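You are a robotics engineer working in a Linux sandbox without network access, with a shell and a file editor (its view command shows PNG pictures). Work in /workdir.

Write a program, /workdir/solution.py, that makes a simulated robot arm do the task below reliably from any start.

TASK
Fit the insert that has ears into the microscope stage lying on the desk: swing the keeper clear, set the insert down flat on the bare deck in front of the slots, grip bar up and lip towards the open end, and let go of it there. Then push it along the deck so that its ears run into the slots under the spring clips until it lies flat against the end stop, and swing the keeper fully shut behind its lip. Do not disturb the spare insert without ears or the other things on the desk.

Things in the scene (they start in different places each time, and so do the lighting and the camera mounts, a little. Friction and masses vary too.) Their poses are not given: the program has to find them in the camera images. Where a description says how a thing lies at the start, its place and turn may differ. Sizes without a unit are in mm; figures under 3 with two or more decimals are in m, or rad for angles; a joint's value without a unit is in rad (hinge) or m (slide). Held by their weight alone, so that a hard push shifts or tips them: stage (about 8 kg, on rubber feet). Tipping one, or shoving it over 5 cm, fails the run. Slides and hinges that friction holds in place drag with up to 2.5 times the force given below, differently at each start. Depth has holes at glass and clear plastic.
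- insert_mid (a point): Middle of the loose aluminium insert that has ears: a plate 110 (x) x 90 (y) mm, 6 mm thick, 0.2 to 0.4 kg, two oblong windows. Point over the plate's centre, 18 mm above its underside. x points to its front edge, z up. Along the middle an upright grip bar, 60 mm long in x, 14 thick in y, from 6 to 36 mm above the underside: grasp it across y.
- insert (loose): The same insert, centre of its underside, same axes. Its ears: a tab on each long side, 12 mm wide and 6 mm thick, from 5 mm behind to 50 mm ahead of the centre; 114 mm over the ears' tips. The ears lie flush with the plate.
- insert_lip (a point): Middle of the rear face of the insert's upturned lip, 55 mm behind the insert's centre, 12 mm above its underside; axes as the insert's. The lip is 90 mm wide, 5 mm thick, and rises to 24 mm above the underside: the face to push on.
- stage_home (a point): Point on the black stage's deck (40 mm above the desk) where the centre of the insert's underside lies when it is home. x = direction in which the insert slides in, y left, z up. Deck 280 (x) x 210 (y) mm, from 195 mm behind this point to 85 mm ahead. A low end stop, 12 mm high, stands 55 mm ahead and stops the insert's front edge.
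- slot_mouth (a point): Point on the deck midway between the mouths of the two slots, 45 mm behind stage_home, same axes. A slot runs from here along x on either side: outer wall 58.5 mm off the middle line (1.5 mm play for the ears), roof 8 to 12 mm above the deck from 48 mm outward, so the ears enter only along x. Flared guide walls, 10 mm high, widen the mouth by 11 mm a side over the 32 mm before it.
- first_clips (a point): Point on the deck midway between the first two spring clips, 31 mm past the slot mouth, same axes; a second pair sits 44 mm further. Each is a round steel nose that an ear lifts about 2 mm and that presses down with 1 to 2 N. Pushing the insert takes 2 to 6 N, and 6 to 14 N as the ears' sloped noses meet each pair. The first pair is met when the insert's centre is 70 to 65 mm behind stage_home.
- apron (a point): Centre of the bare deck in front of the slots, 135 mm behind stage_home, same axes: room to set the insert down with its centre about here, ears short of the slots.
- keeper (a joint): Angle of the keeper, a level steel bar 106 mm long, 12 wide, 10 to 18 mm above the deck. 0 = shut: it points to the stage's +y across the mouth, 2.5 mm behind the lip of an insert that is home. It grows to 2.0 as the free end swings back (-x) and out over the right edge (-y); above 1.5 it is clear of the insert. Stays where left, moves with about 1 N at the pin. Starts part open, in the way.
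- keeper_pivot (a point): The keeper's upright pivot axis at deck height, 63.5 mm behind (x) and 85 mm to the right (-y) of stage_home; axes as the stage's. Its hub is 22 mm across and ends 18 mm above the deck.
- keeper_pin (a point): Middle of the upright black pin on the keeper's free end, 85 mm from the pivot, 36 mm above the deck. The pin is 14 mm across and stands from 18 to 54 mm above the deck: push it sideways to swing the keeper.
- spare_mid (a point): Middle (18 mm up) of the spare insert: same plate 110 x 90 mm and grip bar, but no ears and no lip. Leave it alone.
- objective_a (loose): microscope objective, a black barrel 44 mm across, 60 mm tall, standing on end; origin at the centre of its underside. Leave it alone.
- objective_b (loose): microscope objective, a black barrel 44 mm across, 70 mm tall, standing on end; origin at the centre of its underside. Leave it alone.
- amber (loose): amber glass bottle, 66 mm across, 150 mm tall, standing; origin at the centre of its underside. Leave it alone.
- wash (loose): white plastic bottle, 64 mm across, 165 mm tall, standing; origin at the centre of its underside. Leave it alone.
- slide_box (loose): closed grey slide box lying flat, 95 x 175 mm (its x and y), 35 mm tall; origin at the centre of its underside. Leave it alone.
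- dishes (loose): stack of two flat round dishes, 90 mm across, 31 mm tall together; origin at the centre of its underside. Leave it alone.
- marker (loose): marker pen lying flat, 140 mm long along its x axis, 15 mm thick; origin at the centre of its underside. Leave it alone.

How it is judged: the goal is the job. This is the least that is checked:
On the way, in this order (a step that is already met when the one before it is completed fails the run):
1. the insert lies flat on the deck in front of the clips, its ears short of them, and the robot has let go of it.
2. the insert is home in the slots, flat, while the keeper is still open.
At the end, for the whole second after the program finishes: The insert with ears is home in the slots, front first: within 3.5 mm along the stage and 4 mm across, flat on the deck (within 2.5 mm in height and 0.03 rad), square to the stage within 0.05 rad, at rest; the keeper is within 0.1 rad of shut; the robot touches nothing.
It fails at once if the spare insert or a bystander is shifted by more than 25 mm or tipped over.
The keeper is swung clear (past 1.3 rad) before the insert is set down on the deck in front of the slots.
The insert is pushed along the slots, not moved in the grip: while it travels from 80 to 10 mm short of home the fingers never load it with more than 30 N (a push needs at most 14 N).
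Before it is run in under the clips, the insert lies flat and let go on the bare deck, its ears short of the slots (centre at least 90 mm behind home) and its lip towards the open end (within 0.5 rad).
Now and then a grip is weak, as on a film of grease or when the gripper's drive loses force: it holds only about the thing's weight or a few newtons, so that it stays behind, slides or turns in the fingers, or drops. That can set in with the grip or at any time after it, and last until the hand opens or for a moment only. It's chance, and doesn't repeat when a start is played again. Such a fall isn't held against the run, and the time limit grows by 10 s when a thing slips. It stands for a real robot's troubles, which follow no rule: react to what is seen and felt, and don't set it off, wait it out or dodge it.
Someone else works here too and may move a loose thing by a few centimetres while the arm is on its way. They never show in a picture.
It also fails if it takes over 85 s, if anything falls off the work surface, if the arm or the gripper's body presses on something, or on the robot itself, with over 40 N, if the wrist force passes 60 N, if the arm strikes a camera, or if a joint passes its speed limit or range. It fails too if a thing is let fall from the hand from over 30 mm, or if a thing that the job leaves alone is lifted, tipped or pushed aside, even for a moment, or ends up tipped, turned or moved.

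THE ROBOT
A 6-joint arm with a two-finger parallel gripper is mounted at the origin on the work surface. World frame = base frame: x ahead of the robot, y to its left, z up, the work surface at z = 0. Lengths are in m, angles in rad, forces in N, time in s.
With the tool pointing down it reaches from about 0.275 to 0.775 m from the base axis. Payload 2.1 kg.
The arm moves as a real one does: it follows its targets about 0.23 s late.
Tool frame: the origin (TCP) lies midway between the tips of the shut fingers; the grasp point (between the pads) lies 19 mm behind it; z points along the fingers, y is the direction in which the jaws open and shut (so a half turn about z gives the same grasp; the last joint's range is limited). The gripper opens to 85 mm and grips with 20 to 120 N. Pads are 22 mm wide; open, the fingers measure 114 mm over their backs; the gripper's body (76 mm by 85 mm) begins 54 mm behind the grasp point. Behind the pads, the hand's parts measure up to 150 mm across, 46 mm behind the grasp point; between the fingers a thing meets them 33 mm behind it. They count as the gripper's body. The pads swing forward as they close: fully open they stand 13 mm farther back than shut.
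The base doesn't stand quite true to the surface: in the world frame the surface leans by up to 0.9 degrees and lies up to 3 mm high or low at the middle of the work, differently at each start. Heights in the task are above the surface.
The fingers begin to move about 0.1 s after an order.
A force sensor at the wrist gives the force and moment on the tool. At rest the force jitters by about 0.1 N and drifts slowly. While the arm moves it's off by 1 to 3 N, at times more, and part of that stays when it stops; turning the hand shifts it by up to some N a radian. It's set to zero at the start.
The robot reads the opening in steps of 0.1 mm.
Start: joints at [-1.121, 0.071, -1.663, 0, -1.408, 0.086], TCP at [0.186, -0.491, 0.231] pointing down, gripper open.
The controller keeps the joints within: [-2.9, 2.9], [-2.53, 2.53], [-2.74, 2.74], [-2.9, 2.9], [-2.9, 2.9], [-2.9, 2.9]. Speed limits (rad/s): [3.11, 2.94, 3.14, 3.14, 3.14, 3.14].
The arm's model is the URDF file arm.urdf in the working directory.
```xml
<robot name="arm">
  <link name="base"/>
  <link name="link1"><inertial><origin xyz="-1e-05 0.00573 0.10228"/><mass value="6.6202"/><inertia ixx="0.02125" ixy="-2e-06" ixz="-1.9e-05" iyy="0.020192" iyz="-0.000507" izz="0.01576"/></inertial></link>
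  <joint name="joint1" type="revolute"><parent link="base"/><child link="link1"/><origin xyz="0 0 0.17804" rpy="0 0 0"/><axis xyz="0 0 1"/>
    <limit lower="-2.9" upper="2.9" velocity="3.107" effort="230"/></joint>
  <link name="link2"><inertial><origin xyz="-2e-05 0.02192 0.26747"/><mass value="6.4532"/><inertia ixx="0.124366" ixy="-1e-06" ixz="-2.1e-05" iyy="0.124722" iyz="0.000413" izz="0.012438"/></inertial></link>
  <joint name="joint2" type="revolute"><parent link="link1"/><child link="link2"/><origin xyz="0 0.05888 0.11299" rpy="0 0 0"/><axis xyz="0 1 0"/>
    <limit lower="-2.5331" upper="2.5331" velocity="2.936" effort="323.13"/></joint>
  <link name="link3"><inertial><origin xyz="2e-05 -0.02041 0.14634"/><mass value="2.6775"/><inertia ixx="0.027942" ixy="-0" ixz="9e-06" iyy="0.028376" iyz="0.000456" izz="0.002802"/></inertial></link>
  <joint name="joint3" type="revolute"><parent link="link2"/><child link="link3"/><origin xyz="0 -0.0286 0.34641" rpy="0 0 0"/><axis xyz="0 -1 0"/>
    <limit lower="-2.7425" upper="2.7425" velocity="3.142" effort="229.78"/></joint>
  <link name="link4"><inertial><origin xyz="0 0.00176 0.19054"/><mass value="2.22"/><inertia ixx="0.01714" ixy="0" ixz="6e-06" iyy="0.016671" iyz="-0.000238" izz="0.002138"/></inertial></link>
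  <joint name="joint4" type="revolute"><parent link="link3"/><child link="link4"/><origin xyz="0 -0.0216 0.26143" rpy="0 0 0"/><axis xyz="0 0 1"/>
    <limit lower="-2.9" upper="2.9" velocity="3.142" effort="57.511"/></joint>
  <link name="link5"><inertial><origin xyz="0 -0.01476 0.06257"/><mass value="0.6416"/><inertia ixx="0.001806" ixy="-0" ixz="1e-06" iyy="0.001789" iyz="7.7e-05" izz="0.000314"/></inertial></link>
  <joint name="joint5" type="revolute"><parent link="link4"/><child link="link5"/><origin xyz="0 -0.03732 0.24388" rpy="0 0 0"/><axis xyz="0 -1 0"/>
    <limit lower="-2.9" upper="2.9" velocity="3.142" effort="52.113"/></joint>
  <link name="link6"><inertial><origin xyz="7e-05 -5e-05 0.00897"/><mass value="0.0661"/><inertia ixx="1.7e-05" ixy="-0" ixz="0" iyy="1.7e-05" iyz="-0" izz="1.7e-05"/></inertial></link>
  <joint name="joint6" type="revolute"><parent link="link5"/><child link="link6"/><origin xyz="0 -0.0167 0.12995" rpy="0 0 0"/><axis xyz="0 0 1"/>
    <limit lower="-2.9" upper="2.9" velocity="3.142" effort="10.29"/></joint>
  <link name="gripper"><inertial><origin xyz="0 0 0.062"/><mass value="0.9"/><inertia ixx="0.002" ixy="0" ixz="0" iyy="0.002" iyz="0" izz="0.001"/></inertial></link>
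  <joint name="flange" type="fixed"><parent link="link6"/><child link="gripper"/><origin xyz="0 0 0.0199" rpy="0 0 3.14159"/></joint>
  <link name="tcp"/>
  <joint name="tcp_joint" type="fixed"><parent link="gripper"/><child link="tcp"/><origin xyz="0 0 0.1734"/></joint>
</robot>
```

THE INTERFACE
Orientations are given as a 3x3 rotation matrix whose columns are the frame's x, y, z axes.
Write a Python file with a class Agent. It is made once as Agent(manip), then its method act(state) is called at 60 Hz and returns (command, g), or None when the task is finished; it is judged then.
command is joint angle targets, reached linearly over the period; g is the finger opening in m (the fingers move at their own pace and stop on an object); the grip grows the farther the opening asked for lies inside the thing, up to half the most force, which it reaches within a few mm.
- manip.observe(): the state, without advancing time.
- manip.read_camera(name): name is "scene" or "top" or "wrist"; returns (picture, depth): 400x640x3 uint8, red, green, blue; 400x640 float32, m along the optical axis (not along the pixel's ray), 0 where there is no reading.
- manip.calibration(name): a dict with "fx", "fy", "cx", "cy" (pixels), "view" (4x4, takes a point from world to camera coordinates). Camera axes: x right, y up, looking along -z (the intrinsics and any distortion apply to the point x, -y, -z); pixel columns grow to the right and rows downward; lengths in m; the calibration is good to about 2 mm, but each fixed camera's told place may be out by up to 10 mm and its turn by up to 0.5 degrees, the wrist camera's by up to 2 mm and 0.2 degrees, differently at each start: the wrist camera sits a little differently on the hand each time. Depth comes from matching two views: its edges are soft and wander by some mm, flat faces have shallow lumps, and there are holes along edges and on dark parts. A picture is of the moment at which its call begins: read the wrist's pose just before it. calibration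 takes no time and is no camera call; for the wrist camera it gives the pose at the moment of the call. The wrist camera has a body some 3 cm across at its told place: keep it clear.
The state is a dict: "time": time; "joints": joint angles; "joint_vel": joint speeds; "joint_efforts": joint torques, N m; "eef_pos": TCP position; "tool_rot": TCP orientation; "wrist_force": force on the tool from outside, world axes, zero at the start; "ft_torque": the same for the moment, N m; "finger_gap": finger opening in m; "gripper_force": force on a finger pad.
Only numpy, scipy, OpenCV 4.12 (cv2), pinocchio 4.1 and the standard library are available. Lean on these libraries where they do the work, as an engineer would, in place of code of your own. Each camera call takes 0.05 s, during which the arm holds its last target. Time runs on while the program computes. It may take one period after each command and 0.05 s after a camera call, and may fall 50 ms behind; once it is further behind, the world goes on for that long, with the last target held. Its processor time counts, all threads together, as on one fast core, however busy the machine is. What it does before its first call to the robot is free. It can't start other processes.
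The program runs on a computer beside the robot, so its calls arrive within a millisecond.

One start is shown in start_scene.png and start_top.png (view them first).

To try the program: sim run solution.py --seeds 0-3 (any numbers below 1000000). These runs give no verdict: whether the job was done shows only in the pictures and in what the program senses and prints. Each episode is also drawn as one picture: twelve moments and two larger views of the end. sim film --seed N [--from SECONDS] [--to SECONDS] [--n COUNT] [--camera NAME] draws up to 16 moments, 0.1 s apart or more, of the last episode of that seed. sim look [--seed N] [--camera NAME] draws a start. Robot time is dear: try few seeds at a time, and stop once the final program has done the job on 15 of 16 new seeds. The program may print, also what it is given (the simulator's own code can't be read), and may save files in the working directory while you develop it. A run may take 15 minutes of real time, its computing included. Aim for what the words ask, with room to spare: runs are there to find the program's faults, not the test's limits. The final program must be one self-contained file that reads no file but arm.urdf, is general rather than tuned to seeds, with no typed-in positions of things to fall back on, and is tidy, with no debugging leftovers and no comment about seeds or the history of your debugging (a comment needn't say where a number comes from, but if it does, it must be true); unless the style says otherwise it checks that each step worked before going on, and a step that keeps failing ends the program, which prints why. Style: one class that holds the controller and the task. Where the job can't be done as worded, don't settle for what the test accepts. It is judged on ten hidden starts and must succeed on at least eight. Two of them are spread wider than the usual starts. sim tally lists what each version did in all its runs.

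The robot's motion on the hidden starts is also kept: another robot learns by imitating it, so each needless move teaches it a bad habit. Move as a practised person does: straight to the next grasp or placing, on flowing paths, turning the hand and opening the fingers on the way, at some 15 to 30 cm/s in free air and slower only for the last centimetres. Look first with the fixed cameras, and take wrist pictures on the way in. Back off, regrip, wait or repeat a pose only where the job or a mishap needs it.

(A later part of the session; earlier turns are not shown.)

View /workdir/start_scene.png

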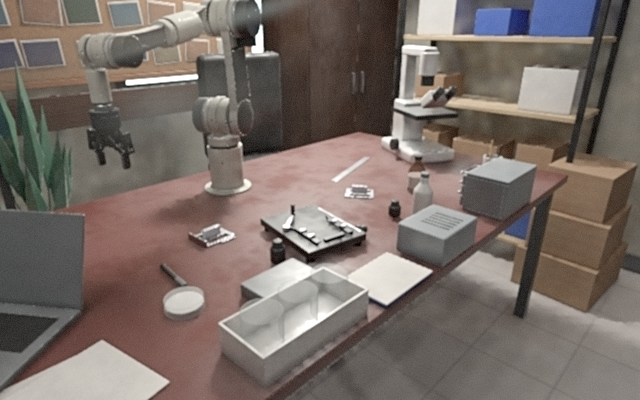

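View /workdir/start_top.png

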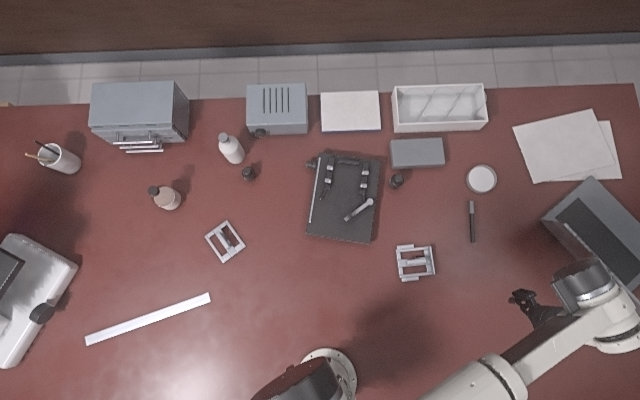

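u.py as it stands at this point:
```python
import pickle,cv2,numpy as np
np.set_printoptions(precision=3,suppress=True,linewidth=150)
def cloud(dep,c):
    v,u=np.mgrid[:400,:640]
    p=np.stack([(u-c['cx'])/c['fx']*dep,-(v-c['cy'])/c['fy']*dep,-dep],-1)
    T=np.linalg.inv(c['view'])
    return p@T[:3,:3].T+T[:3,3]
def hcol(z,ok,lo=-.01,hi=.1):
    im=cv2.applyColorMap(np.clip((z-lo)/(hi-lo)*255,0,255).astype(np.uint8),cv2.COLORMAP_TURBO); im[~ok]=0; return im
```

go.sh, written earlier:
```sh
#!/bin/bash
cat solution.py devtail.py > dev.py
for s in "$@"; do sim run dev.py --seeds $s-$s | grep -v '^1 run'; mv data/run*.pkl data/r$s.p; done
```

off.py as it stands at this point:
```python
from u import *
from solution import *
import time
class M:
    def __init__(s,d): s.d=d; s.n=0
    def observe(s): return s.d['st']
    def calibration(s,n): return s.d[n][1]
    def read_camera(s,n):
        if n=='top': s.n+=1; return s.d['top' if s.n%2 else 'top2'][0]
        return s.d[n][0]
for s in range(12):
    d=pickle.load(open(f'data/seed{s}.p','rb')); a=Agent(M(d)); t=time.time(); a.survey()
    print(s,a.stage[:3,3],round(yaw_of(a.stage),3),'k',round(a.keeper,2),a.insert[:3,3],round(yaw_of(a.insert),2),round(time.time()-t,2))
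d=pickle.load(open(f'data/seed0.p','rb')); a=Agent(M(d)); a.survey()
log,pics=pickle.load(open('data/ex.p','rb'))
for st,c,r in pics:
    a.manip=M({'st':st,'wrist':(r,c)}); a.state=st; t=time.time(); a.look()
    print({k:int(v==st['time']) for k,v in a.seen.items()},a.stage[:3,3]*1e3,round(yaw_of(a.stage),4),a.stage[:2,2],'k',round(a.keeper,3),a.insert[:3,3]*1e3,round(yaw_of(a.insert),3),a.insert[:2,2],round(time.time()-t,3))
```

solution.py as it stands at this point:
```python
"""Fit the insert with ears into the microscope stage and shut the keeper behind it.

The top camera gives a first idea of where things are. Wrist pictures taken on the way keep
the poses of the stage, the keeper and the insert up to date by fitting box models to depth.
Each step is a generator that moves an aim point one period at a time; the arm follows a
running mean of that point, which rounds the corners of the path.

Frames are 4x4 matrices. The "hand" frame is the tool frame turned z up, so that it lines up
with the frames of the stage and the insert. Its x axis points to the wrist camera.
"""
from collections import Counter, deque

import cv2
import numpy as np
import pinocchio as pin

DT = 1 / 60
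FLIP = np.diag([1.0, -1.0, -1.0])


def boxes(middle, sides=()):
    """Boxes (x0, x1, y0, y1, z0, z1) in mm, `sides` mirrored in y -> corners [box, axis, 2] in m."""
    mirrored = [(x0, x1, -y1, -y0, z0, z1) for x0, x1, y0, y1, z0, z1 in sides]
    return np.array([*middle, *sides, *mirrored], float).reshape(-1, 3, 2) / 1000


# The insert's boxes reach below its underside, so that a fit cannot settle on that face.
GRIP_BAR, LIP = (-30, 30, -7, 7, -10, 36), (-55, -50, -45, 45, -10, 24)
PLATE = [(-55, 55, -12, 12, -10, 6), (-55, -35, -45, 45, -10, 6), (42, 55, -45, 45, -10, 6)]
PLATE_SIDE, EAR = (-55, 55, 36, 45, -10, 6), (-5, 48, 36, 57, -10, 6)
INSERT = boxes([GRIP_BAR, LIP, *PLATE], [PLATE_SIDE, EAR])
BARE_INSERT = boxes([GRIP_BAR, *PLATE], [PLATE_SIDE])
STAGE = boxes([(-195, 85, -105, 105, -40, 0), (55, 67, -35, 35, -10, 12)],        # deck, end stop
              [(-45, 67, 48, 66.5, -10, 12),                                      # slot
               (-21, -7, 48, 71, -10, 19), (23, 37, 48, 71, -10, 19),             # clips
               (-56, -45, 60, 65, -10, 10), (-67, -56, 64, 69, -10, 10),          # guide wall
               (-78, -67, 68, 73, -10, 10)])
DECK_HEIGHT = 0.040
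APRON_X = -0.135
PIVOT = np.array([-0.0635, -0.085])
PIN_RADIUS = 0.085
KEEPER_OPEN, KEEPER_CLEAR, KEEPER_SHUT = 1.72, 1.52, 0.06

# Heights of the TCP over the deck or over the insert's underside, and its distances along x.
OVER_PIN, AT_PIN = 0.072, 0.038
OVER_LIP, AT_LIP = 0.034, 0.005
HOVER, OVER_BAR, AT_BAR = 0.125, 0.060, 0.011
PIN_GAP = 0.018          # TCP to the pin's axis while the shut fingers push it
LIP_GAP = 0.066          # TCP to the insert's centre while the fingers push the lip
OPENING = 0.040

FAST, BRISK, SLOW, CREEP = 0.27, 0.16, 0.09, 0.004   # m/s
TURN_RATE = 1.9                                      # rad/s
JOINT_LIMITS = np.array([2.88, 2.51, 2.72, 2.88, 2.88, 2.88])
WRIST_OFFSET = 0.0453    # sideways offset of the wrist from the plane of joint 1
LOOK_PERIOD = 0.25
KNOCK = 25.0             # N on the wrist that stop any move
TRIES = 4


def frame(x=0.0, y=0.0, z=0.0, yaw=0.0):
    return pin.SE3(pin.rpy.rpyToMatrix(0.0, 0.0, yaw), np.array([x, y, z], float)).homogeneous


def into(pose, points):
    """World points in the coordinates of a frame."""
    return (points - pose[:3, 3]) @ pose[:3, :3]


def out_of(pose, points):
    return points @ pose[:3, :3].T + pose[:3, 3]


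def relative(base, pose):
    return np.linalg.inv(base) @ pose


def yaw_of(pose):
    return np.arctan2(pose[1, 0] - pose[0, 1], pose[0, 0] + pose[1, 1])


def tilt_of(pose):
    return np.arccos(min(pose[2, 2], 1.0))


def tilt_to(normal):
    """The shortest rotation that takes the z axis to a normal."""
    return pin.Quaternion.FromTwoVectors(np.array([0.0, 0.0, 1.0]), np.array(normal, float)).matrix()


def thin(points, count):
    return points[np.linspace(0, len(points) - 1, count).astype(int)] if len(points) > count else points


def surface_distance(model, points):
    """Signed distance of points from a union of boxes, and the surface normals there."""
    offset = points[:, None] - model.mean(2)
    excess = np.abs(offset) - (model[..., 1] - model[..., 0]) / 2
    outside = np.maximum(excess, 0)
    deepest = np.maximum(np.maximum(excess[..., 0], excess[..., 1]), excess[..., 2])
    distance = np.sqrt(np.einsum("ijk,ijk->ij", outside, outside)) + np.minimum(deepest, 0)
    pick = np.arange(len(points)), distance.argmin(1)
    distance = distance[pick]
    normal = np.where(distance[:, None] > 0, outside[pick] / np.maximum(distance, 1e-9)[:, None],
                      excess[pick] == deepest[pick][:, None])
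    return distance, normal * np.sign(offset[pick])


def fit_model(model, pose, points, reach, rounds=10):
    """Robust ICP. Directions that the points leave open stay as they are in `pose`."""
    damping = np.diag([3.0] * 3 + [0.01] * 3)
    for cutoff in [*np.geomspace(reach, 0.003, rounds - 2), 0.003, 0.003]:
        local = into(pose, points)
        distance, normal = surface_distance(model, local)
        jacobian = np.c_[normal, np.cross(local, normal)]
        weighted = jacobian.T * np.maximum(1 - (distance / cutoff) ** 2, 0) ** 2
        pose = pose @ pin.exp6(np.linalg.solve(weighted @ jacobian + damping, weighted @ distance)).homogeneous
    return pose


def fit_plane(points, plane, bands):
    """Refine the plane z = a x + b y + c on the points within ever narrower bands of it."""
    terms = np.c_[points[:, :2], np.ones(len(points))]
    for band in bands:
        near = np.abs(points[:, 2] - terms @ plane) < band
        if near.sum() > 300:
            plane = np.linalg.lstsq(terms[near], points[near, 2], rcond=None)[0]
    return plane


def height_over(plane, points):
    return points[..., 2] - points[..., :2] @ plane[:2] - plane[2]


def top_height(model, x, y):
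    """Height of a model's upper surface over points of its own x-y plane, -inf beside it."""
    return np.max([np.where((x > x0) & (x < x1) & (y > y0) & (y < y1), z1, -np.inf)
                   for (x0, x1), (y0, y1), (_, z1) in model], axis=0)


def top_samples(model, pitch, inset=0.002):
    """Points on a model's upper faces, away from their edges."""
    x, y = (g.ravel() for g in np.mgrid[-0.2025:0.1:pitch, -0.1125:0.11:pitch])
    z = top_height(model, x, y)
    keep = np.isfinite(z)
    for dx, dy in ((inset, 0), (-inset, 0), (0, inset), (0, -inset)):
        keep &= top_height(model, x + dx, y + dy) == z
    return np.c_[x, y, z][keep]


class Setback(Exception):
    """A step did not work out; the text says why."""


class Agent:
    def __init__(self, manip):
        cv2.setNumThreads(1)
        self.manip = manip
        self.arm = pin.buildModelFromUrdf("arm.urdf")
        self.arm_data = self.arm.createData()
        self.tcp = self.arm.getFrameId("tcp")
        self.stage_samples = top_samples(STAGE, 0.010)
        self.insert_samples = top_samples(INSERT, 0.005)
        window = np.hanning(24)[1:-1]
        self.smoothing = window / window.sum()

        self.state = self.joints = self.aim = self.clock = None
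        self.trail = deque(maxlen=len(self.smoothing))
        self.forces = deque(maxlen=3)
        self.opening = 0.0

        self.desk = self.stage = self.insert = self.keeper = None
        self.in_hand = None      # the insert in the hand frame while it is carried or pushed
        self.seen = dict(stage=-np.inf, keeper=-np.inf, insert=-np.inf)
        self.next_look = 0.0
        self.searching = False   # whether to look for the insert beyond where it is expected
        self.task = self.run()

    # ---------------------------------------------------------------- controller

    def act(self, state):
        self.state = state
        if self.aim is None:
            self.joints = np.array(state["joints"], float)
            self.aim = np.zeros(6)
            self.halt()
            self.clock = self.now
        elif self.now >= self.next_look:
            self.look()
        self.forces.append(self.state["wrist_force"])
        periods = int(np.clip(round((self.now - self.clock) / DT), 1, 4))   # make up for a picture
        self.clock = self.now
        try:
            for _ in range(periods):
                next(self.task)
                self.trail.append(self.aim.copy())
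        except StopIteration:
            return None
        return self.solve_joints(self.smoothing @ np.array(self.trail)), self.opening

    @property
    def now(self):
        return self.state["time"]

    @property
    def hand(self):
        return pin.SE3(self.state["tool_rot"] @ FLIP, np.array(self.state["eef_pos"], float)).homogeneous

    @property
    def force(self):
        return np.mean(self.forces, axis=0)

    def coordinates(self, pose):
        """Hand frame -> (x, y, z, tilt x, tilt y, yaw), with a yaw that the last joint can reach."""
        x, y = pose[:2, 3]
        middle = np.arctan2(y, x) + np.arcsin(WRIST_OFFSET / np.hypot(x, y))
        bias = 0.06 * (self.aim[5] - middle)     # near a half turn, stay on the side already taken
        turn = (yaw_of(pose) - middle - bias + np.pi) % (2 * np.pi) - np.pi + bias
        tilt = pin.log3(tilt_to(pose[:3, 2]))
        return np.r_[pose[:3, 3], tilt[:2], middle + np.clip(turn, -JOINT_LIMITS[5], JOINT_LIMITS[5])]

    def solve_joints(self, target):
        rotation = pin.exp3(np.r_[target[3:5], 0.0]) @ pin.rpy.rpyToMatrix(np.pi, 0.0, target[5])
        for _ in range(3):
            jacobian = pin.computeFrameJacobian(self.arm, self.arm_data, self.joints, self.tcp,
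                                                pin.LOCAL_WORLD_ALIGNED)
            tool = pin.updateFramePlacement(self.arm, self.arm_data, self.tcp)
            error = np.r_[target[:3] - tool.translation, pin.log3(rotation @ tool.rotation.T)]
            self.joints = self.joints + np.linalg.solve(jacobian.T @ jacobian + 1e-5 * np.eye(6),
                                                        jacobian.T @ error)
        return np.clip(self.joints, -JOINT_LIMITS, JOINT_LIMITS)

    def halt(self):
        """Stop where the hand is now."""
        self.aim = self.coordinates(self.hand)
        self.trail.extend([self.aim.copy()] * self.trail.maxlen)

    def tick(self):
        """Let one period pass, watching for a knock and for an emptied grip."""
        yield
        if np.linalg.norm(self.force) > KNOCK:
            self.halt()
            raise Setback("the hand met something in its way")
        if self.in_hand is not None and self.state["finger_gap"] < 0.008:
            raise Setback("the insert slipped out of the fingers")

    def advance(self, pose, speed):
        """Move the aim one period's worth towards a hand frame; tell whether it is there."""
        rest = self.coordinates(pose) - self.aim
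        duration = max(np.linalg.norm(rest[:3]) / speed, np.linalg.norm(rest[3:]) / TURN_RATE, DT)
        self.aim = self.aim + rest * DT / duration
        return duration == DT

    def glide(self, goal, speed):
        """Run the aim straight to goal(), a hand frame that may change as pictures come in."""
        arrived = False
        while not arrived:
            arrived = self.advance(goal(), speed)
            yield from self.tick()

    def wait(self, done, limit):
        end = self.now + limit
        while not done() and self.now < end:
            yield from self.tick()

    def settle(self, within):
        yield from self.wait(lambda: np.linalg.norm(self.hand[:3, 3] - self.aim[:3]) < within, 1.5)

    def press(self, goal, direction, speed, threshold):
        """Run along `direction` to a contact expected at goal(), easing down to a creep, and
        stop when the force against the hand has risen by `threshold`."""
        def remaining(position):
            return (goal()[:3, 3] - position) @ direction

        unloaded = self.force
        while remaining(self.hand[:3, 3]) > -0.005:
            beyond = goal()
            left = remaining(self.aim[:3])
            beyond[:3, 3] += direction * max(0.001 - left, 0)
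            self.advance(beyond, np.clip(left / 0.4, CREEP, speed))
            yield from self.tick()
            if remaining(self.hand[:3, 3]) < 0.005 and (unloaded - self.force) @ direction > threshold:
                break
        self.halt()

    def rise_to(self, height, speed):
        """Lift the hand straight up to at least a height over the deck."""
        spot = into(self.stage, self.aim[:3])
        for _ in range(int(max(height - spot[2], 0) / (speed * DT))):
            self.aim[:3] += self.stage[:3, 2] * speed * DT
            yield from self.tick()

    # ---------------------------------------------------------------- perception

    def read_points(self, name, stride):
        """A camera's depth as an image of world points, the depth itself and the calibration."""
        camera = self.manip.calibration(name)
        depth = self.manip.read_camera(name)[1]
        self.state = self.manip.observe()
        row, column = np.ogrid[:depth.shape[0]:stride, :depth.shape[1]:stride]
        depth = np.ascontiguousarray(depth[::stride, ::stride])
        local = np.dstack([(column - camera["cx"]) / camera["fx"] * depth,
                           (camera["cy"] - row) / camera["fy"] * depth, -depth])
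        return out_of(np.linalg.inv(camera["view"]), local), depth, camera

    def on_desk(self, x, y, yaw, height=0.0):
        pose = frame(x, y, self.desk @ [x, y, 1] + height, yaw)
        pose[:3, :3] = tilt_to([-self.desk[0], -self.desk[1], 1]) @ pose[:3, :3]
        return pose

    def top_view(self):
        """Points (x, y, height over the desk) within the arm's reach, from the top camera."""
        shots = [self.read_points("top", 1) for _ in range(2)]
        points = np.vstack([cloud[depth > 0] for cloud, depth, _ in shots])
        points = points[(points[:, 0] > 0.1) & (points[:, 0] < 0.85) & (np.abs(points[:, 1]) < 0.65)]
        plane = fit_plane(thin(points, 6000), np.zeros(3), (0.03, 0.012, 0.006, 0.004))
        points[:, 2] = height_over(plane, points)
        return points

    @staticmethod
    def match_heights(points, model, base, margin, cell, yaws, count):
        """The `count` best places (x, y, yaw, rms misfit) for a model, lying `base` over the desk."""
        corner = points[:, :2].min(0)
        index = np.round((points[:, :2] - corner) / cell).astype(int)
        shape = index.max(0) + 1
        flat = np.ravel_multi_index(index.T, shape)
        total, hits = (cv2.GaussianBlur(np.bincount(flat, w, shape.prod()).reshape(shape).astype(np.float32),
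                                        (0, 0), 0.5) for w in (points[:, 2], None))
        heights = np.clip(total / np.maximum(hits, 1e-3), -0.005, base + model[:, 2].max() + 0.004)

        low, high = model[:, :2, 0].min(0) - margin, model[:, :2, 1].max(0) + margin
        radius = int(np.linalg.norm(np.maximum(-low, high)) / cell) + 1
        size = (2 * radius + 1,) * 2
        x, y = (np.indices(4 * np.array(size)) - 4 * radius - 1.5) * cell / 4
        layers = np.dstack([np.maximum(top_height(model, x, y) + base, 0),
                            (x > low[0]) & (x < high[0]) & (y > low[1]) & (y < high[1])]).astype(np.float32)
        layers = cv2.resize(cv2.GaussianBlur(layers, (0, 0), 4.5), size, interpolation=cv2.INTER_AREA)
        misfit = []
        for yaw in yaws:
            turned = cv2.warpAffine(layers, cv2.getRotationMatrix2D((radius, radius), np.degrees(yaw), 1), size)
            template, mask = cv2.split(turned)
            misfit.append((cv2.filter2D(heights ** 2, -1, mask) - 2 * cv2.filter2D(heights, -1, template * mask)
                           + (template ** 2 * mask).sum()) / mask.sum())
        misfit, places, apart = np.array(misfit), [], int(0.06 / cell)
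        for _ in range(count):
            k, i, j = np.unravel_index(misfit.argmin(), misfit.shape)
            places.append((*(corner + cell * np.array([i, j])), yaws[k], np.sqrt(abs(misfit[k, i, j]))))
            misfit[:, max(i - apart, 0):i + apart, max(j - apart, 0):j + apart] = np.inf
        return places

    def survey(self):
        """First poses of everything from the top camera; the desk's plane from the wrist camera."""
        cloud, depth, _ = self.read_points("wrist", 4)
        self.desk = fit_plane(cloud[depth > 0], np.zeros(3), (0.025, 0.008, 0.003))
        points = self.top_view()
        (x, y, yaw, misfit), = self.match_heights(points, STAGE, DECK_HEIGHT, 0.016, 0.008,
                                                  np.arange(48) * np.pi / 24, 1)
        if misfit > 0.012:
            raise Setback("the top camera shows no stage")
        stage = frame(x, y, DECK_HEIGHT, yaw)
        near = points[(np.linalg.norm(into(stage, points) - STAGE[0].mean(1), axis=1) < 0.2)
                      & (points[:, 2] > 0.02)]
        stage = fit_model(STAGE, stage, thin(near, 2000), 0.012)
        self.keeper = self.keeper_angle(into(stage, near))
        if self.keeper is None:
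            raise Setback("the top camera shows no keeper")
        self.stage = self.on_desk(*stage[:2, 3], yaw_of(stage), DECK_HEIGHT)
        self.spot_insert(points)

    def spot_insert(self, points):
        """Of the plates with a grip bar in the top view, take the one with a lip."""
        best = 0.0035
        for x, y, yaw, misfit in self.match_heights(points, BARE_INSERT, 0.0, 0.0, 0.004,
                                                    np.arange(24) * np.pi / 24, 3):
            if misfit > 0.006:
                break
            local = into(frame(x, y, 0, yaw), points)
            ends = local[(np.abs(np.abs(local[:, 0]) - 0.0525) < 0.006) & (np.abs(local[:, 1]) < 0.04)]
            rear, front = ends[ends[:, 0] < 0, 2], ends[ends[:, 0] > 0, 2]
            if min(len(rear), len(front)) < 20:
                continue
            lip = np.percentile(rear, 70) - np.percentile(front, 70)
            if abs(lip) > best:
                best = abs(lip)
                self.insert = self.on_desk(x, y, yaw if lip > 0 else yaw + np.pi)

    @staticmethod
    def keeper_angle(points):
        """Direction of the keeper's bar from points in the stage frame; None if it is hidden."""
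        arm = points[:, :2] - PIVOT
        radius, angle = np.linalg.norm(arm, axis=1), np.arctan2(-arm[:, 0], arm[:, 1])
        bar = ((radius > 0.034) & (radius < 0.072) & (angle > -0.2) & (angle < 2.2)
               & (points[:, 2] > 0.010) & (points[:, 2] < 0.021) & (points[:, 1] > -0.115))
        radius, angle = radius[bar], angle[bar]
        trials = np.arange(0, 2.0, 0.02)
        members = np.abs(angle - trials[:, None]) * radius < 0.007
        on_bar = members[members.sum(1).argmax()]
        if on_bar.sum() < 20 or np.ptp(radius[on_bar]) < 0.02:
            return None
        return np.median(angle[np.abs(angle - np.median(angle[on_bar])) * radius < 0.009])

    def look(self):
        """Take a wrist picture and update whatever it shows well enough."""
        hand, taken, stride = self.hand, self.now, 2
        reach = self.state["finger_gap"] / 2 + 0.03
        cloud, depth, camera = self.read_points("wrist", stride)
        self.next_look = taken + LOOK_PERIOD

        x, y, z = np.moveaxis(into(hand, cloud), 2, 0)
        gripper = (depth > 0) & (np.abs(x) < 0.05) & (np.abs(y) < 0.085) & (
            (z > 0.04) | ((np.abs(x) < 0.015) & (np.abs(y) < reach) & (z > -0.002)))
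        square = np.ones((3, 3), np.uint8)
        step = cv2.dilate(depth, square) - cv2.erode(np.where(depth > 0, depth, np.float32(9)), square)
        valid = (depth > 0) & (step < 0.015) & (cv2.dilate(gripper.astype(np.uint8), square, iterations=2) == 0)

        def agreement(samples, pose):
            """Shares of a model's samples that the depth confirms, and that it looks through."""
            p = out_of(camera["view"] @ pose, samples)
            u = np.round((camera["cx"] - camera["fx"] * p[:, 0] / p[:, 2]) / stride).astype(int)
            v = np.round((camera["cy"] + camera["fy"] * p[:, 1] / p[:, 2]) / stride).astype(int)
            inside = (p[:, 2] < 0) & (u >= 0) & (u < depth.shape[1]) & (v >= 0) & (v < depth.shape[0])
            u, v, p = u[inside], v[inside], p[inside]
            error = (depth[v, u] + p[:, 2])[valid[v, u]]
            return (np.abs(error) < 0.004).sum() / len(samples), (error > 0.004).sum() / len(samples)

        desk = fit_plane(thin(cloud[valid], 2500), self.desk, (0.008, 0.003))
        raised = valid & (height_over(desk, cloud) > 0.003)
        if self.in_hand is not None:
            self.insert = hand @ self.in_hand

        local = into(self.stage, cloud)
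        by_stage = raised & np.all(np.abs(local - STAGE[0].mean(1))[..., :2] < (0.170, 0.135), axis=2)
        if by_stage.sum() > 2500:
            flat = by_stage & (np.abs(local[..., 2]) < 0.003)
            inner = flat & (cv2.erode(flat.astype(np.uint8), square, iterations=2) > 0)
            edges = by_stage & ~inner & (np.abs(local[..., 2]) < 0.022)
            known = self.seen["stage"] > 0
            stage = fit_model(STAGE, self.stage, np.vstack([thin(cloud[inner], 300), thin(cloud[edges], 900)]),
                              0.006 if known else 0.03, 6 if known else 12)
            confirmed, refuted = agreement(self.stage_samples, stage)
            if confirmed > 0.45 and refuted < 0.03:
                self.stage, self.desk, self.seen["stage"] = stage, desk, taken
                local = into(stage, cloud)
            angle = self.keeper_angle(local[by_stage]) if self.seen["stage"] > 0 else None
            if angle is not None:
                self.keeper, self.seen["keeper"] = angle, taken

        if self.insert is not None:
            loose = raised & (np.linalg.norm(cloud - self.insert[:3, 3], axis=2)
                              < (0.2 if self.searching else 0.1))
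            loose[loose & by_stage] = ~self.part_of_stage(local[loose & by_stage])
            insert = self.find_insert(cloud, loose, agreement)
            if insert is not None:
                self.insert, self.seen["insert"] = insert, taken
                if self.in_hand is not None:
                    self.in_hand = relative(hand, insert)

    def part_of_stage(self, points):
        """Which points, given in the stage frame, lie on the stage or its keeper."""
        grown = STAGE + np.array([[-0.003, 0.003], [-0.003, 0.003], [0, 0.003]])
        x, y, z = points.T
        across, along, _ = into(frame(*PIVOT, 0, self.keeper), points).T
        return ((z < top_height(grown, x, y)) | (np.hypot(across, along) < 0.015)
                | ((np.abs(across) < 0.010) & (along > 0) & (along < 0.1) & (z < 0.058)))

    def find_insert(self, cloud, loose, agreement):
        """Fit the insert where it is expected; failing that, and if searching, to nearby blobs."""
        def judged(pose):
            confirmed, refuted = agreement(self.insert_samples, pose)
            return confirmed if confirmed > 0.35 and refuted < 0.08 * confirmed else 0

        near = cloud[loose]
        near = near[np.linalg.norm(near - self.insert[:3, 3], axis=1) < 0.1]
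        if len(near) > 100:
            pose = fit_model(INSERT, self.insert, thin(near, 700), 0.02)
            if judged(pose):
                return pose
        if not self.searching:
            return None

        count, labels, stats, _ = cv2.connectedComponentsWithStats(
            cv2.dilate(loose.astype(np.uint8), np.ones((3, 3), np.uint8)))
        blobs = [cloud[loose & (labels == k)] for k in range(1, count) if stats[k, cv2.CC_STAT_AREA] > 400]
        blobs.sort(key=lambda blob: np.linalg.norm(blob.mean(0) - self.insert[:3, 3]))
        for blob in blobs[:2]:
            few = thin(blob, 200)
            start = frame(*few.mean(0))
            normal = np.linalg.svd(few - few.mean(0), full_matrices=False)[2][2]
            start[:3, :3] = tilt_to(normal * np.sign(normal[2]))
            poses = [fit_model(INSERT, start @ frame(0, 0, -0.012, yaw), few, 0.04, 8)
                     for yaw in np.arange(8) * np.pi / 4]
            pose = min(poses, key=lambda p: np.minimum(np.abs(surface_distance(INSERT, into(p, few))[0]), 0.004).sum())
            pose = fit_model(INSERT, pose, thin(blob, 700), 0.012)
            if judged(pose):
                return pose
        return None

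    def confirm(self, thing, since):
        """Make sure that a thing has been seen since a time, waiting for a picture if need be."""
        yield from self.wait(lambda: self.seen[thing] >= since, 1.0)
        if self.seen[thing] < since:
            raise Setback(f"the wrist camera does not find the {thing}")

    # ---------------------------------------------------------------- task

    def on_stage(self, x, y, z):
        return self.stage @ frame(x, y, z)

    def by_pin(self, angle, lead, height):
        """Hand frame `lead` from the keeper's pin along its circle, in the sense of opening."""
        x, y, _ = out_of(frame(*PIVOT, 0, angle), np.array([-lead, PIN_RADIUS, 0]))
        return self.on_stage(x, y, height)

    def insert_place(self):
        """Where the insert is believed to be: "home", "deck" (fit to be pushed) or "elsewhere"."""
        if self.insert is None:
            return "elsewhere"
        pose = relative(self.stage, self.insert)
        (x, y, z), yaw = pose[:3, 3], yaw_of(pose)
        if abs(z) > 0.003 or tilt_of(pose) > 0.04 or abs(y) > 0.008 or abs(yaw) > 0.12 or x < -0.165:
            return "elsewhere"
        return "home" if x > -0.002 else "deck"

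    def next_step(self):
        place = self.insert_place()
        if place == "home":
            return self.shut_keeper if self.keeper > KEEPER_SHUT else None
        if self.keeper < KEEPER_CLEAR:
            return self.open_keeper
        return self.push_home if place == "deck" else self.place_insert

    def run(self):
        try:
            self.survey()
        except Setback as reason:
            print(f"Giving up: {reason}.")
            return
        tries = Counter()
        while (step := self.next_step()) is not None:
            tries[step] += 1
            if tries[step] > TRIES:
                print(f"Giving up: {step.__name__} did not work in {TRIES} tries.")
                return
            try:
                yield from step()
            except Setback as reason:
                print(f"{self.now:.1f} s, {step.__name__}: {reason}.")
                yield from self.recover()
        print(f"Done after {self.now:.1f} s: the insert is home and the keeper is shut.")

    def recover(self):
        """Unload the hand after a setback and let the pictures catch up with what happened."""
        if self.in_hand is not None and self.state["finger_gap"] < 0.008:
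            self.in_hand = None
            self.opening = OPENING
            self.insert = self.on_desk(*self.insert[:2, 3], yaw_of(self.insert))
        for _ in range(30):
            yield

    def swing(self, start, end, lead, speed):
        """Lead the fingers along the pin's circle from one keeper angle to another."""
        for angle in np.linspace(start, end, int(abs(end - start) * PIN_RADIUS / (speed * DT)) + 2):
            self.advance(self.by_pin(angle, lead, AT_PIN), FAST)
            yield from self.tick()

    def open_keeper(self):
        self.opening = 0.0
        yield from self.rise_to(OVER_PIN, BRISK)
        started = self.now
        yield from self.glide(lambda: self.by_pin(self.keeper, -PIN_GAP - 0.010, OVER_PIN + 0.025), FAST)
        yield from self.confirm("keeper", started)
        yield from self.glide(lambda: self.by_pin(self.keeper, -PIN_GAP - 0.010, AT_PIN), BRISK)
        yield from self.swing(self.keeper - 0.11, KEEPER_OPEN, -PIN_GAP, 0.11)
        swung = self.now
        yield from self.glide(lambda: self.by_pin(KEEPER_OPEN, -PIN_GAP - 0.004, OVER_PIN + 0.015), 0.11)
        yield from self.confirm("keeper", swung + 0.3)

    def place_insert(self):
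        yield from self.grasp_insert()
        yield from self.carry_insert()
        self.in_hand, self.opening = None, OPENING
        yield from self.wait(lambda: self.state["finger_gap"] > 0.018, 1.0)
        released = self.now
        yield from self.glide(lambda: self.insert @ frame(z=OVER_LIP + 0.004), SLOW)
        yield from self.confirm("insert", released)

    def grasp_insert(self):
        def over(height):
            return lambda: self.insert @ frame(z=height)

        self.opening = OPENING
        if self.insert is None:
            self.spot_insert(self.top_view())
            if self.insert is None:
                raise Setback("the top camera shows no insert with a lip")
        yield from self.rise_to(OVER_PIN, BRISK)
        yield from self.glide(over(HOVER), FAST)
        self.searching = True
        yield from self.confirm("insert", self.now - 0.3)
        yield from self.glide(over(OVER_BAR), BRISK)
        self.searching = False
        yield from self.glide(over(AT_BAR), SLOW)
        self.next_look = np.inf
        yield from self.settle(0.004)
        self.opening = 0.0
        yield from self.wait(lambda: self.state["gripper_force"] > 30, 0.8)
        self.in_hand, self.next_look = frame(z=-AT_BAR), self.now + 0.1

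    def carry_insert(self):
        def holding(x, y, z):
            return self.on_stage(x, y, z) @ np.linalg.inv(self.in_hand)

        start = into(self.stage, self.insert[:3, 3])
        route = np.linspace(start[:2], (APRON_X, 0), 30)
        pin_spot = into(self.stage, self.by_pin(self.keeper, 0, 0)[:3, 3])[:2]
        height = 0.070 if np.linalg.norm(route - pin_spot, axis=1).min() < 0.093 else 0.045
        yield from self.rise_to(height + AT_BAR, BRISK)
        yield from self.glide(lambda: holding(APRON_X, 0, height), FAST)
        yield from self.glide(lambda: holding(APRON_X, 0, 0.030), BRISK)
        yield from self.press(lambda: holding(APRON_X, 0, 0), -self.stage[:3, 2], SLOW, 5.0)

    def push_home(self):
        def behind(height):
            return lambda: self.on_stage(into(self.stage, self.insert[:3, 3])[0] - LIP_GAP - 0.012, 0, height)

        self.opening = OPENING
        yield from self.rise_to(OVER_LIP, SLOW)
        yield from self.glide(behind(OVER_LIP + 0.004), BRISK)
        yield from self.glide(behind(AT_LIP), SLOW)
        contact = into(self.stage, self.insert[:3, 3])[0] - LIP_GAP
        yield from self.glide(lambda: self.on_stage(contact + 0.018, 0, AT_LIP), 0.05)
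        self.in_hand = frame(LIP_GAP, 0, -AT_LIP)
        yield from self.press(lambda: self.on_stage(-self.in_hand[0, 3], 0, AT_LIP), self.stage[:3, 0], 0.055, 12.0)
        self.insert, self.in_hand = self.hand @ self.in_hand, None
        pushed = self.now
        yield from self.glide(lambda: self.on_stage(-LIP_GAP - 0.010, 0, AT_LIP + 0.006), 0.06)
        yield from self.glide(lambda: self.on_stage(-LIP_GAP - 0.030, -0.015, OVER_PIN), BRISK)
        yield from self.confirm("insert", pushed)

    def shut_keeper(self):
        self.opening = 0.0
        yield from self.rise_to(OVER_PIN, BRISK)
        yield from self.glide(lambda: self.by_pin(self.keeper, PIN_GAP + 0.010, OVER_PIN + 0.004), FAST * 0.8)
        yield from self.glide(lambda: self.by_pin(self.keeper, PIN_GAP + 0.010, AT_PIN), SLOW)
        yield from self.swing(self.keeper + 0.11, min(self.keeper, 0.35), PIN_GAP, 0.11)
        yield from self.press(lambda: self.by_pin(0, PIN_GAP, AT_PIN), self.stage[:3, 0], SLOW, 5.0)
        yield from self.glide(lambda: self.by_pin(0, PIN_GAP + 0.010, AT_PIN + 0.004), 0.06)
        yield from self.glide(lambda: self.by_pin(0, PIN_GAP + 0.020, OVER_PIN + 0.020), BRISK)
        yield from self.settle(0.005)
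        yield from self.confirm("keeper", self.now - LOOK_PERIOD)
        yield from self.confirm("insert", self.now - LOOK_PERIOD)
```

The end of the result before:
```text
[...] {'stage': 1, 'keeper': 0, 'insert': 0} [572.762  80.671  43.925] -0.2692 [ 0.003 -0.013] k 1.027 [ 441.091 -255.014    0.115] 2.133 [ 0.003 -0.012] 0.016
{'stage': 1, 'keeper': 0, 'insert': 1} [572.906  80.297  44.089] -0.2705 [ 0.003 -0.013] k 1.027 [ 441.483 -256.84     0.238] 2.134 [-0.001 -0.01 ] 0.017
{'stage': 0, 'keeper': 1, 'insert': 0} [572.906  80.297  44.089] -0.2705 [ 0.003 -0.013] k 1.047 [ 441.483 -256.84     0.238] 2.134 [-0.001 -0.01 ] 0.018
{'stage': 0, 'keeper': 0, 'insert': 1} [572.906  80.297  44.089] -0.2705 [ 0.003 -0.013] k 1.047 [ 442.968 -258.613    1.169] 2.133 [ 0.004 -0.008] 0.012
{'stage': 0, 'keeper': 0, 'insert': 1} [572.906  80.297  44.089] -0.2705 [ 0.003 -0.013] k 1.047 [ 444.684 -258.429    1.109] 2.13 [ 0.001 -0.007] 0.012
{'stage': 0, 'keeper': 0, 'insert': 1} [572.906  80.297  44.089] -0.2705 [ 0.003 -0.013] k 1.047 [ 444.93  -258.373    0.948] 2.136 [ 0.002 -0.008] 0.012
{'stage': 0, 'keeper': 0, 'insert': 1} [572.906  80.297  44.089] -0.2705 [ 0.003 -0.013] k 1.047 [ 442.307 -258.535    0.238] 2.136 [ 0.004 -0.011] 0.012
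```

```bash
cd /workdir; cat > off2.py <<'E'
exec(open('off.py').read().split('for s in range')[0])
d=pickle.load(open(f'data/seed0.p','rb'))
log,pics=pickle.load(open('data/ex.p','rb'))
a=Agent(M(d)); a.survey(); s0=a.stage.copy()
for st,c,r in pics[1:6]:
  for off in(0,-.02):
    a.stage=s0@frame(off,off/2); a.seen['stage']=-1
    a.manip=M({'st':st,'wrist':(r,c)}); a.state=st; o=''
    for i in range(6):
        a.look()
        if i in(0,1,5): o+=f"{(a.stage[:3,3]*1e3).round(1)} {yaw_of(a.stage):.4f} k {a.keeper:.3f} | "
    print(o)
E
OMP_NUM_THREADS=1 python off2.py
```

```text
[576.8  81.4  45. ] -0.2711 k 1.137 | [575.5  81.8  45.1] -0.2701 k 1.126 | [575.1  81.9  45. ] -0.2719 k 1.124 | 
[570.7  83.2  45.1] -0.2714 k 1.079 | [572.7  82.6  45.2] -0.2705 k 1.097 | [575.3  81.8  45.1] -0.2702 k 1.123 | 
[574.6  81.6  44.1] -0.2618 k 1.062 | [573.8  81.8  44.2] -0.2665 k 1.057 | [573.8  81.9  44.2] -0.2665 k 1.060 | 
[572.6  82.8  44.2] -0.2668 k 1.055 | [573.6  82.   44.2] -0.2670 k 1.056 | [573.8  81.9  44.2] -0.2665 k 1.060 | 
[573.5  81.8  43.9] -0.2738 k 1.042 | [573.3  81.4  43.9] -0.2763 k 1.038 | [573.2  81.3  43.9] -0.2775 k 1.038 | 
[572.9  82.   43.9] -0.2569 k 1.016 | [573.5  81.8  43.9] -0.2716 k 1.039 | [573.2  81.3  43.9] -0.2775 k 1.038 | 
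[572.5  81.   43.9] -0.2716 k 1.038 | [572.7  80.7  43.9] -0.2631 k 1.038 | [572.7  80.7  43.9] -0.2631 k 1.038 | 
[572.8  80.6  44. ] -0.2700 k 1.038 | [572.7  80.7  43.9] -0.2645 k 1.038 | [572.4  80.6  43.9] -0.2683 k 1.038 | 
[573.2  80.2  44.1] -0.2698 k 1.038 | [572.7  80.4  44.1] -0.2684 k 1.038 | [573.   80.3  44.1] -0.2680 k 1.038 | 
[573.   80.2  44.1] -0.2709 k 1.038 | [572.7  80.4  44.1] -0.2688 k 1.038 | [573.   80.3  44.1] -0.2680 k 1.038 |
```

```bash
cd /workdir; python - <<'E'
s=open('solution.py').read()
s=s.replace("""        radius, angle = radius[bar], angle[bar]
""","""        radius, angle, height = radius[bar], angle[bar], points[bar, 2]
""")
s=s.replace("""        return np.median(angle[np.abs(angle - np.median(angle[on_bar])) * radius < 0.009])
""","""        upper = height > np.percentile(height[on_bar], 90) - 0.003
        return np.median(angle[upper & (np.abs(angle - np.median(angle[on_bar])) * radius < 0.010)])
""")
open('solution.py','w').write(s)
E
python off2.py | cut -c1-60
cat > an.py <<'E'
from u import *
from solution import *
import sys
np.set_printoptions(precision=1,suppress=True,linewidth=200)
log,looks,pics=pickle.load(open(f'data/r{sys.argv[1]}.p','rb'))
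t0,t1,ev=(map(float,sys.argv[2:5]) if len(sys.argv)>2 else (0,99,0))
S=looks[-1][2]['stage']; out=[]; last=None
for i,(st,aim,g,n) in enumerate(log):
    if n!=last or (ev and i%ev==0):
        v=np.linalg.norm(st['eef_pos']-log[i-1][0]['eef_pos'])/(st['time']-log[i-1][0]['time'])
        out.append((st['time'],f"{n[-34:]:34s} p{into(S,st['eef_pos'])*1e3} aim{into(S,aim[:3])*1e3} v{v*1e3:.0f} q6 {st['joints'][5]:.2f} F{st['wrist_force']@S[:3,:3]} gap {st['finger_gap']*1e3:.1f} gf {st['gripper_force']:.0f}"))
    last=n
for k,pre,a,dt in looks:
    t=pics[k][1]['time']; o='   LOOK '
    if a['seen']['stage']==t: r=relative(S,a['stage']); o+=f"S{r[:3,3]*1e3} {yaw_of(r):.3f} "
    if a['seen']['keeper']==t: o+=f"K {a['keeper']:.3f} "
    if a['seen']['insert']==t:
        r=relative(a['stage'],a['insert']); o+=f"I{r[:3,3]*1e3} y{yaw_of(r):.3f} t{tilt_of(r):.3f} "
        if a['in_hand'] is not None: r=a['in_hand']; o+=f"H{r[:3,3]*1e3} y{yaw_of(r):.3f} t{tilt_of(r):.3f}"
    out.append((t,o+f" [{dt*1e3:.0f}ms]"))
for t,o in sorted(out):
    if t0<=t<=t1: print(f"{t:.2f}",o)
E
./go.sh 0; python an.py 0
```

```text
[576.8  81.4  45. ] -0.2711 k 1.127 | [575.5  81.8  45.1] -0
[570.7  83.2  45.1] -0.2714 k 1.066 | [572.7  82.6  45.2] -0
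[574.6  81.6  44.1] -0.2618 k 1.062 | [573.8  81.8  44.2] -0
[572.6  82.8  44.2] -0.2668 k 1.058 | [573.6  82.   44.2] -0
[573.5  81.8  43.9] -0.2738 k 1.042 | [573.3  81.4  43.9] -0
[572.9  82.   43.9] -0.2569 k 1.016 | [573.5  81.8  43.9] -0
[572.5  81.   43.9] -0.2716 k 1.038 | [572.7  80.7  43.9] -0
[572.8  80.6  44. ] -0.2700 k 1.038 | [572.7  80.7  43.9] -0
[573.2  80.2  44.1] -0.2698 k 1.038 | [572.7  80.4  44.1] -0
[573.   80.2  44.1] -0.2709 k 1.038 | [572.7  80.4  44.1] -0
seed 0: stopped at 23.62 s: the program stopped with an error, or used up its computing time (23.62 s, 0.33 s of it while the program computed)
  peaks (forces smoothed over 0.04 s; joint_speed as a share of its limit): {'wrist_N': 17.07, 'joint_speed': 0.78}
  printed:
    Traceback (most recent call last):
      File "/workdir/dev.py", line 677, in act
        _p.dump((s.log,s.looks,s.manip.pics),open(f'data/run{_t.time():.3f}.pkl','wb')); return None
        ~~~~~~~^^^^^^^^^^^^^^^^^^^^^^^^^^^^^^^^^^^^^^^^^^^^^^^^^^^^^^^^^^^^^^^^^^^^^^^^
    OSError: [Errno 27] File too large
    Done after 23.6 s: the insert is home and the keeper is shut.
seed 0 drawn, picture: /workdir/pics/film_14_0.png
Traceback (most recent call last):
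  File "/workdir/an.py", line 5, in <module>
    log,looks,pics=pickle.load(open(f'data/r{sys.argv[1]}.p','rb'))
                   ~~~~~~~~~~~^^^^^^^^^^^^^^^^^^^^^^^^^^^^^^^^^^^^^
_pickle.UnpicklingError: pickle data was truncated
```

View /workdir/pics/film_14_0.png

```bash
cd /workdir; ls -la data/r0.p; wc -l dev.py; df -h . | tail -1
```

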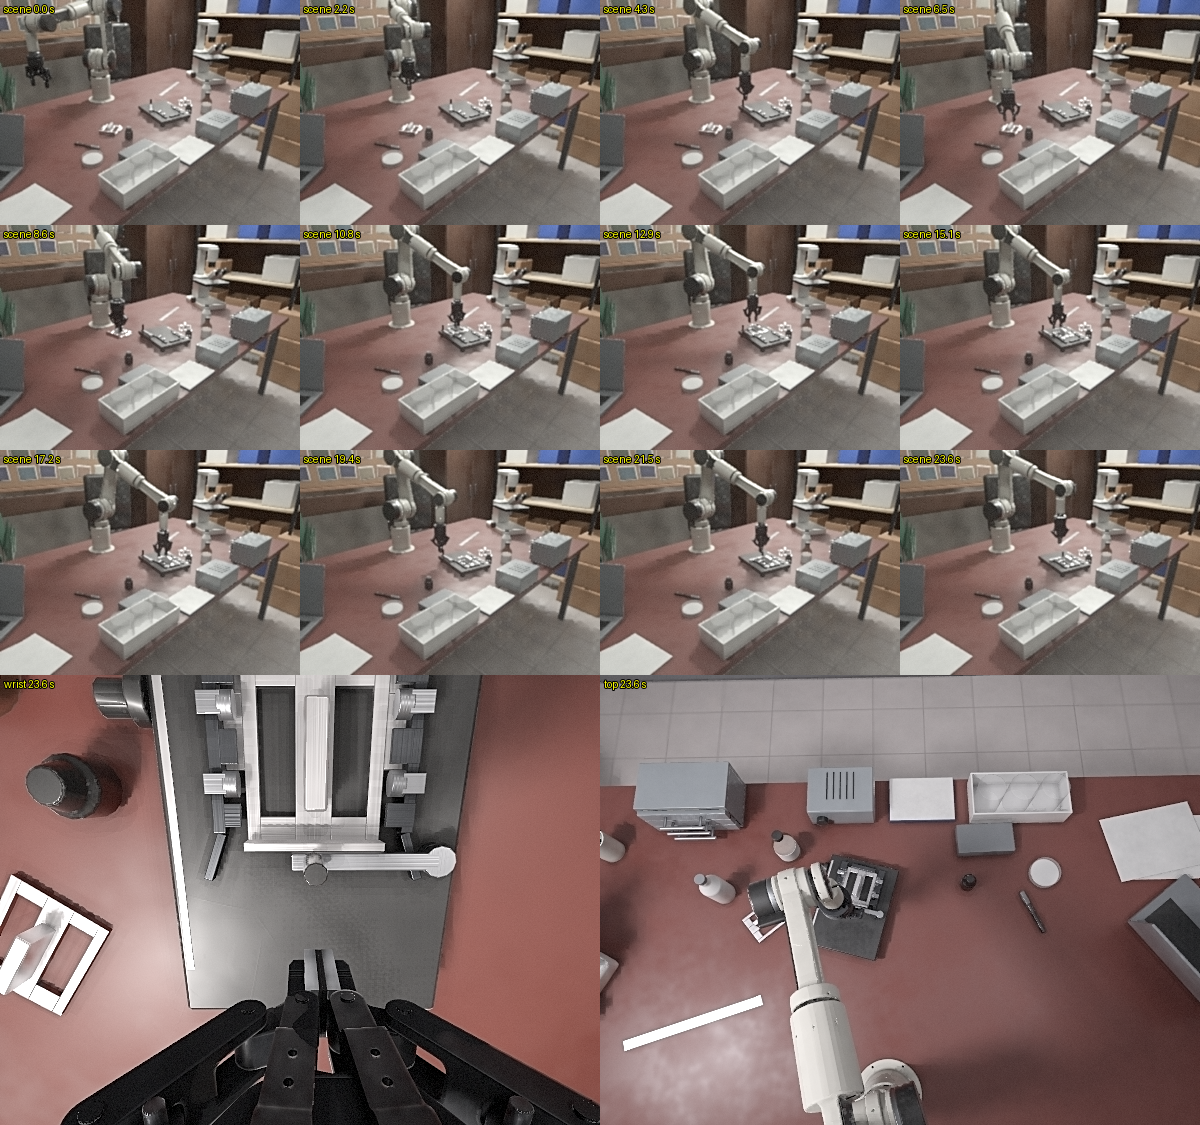

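```text
-rw-r--r-- 1 agent agent 67108864 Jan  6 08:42 data/r0.p
678 dev.py
/dev/vda        252G  2.1G   80G   3% /
```

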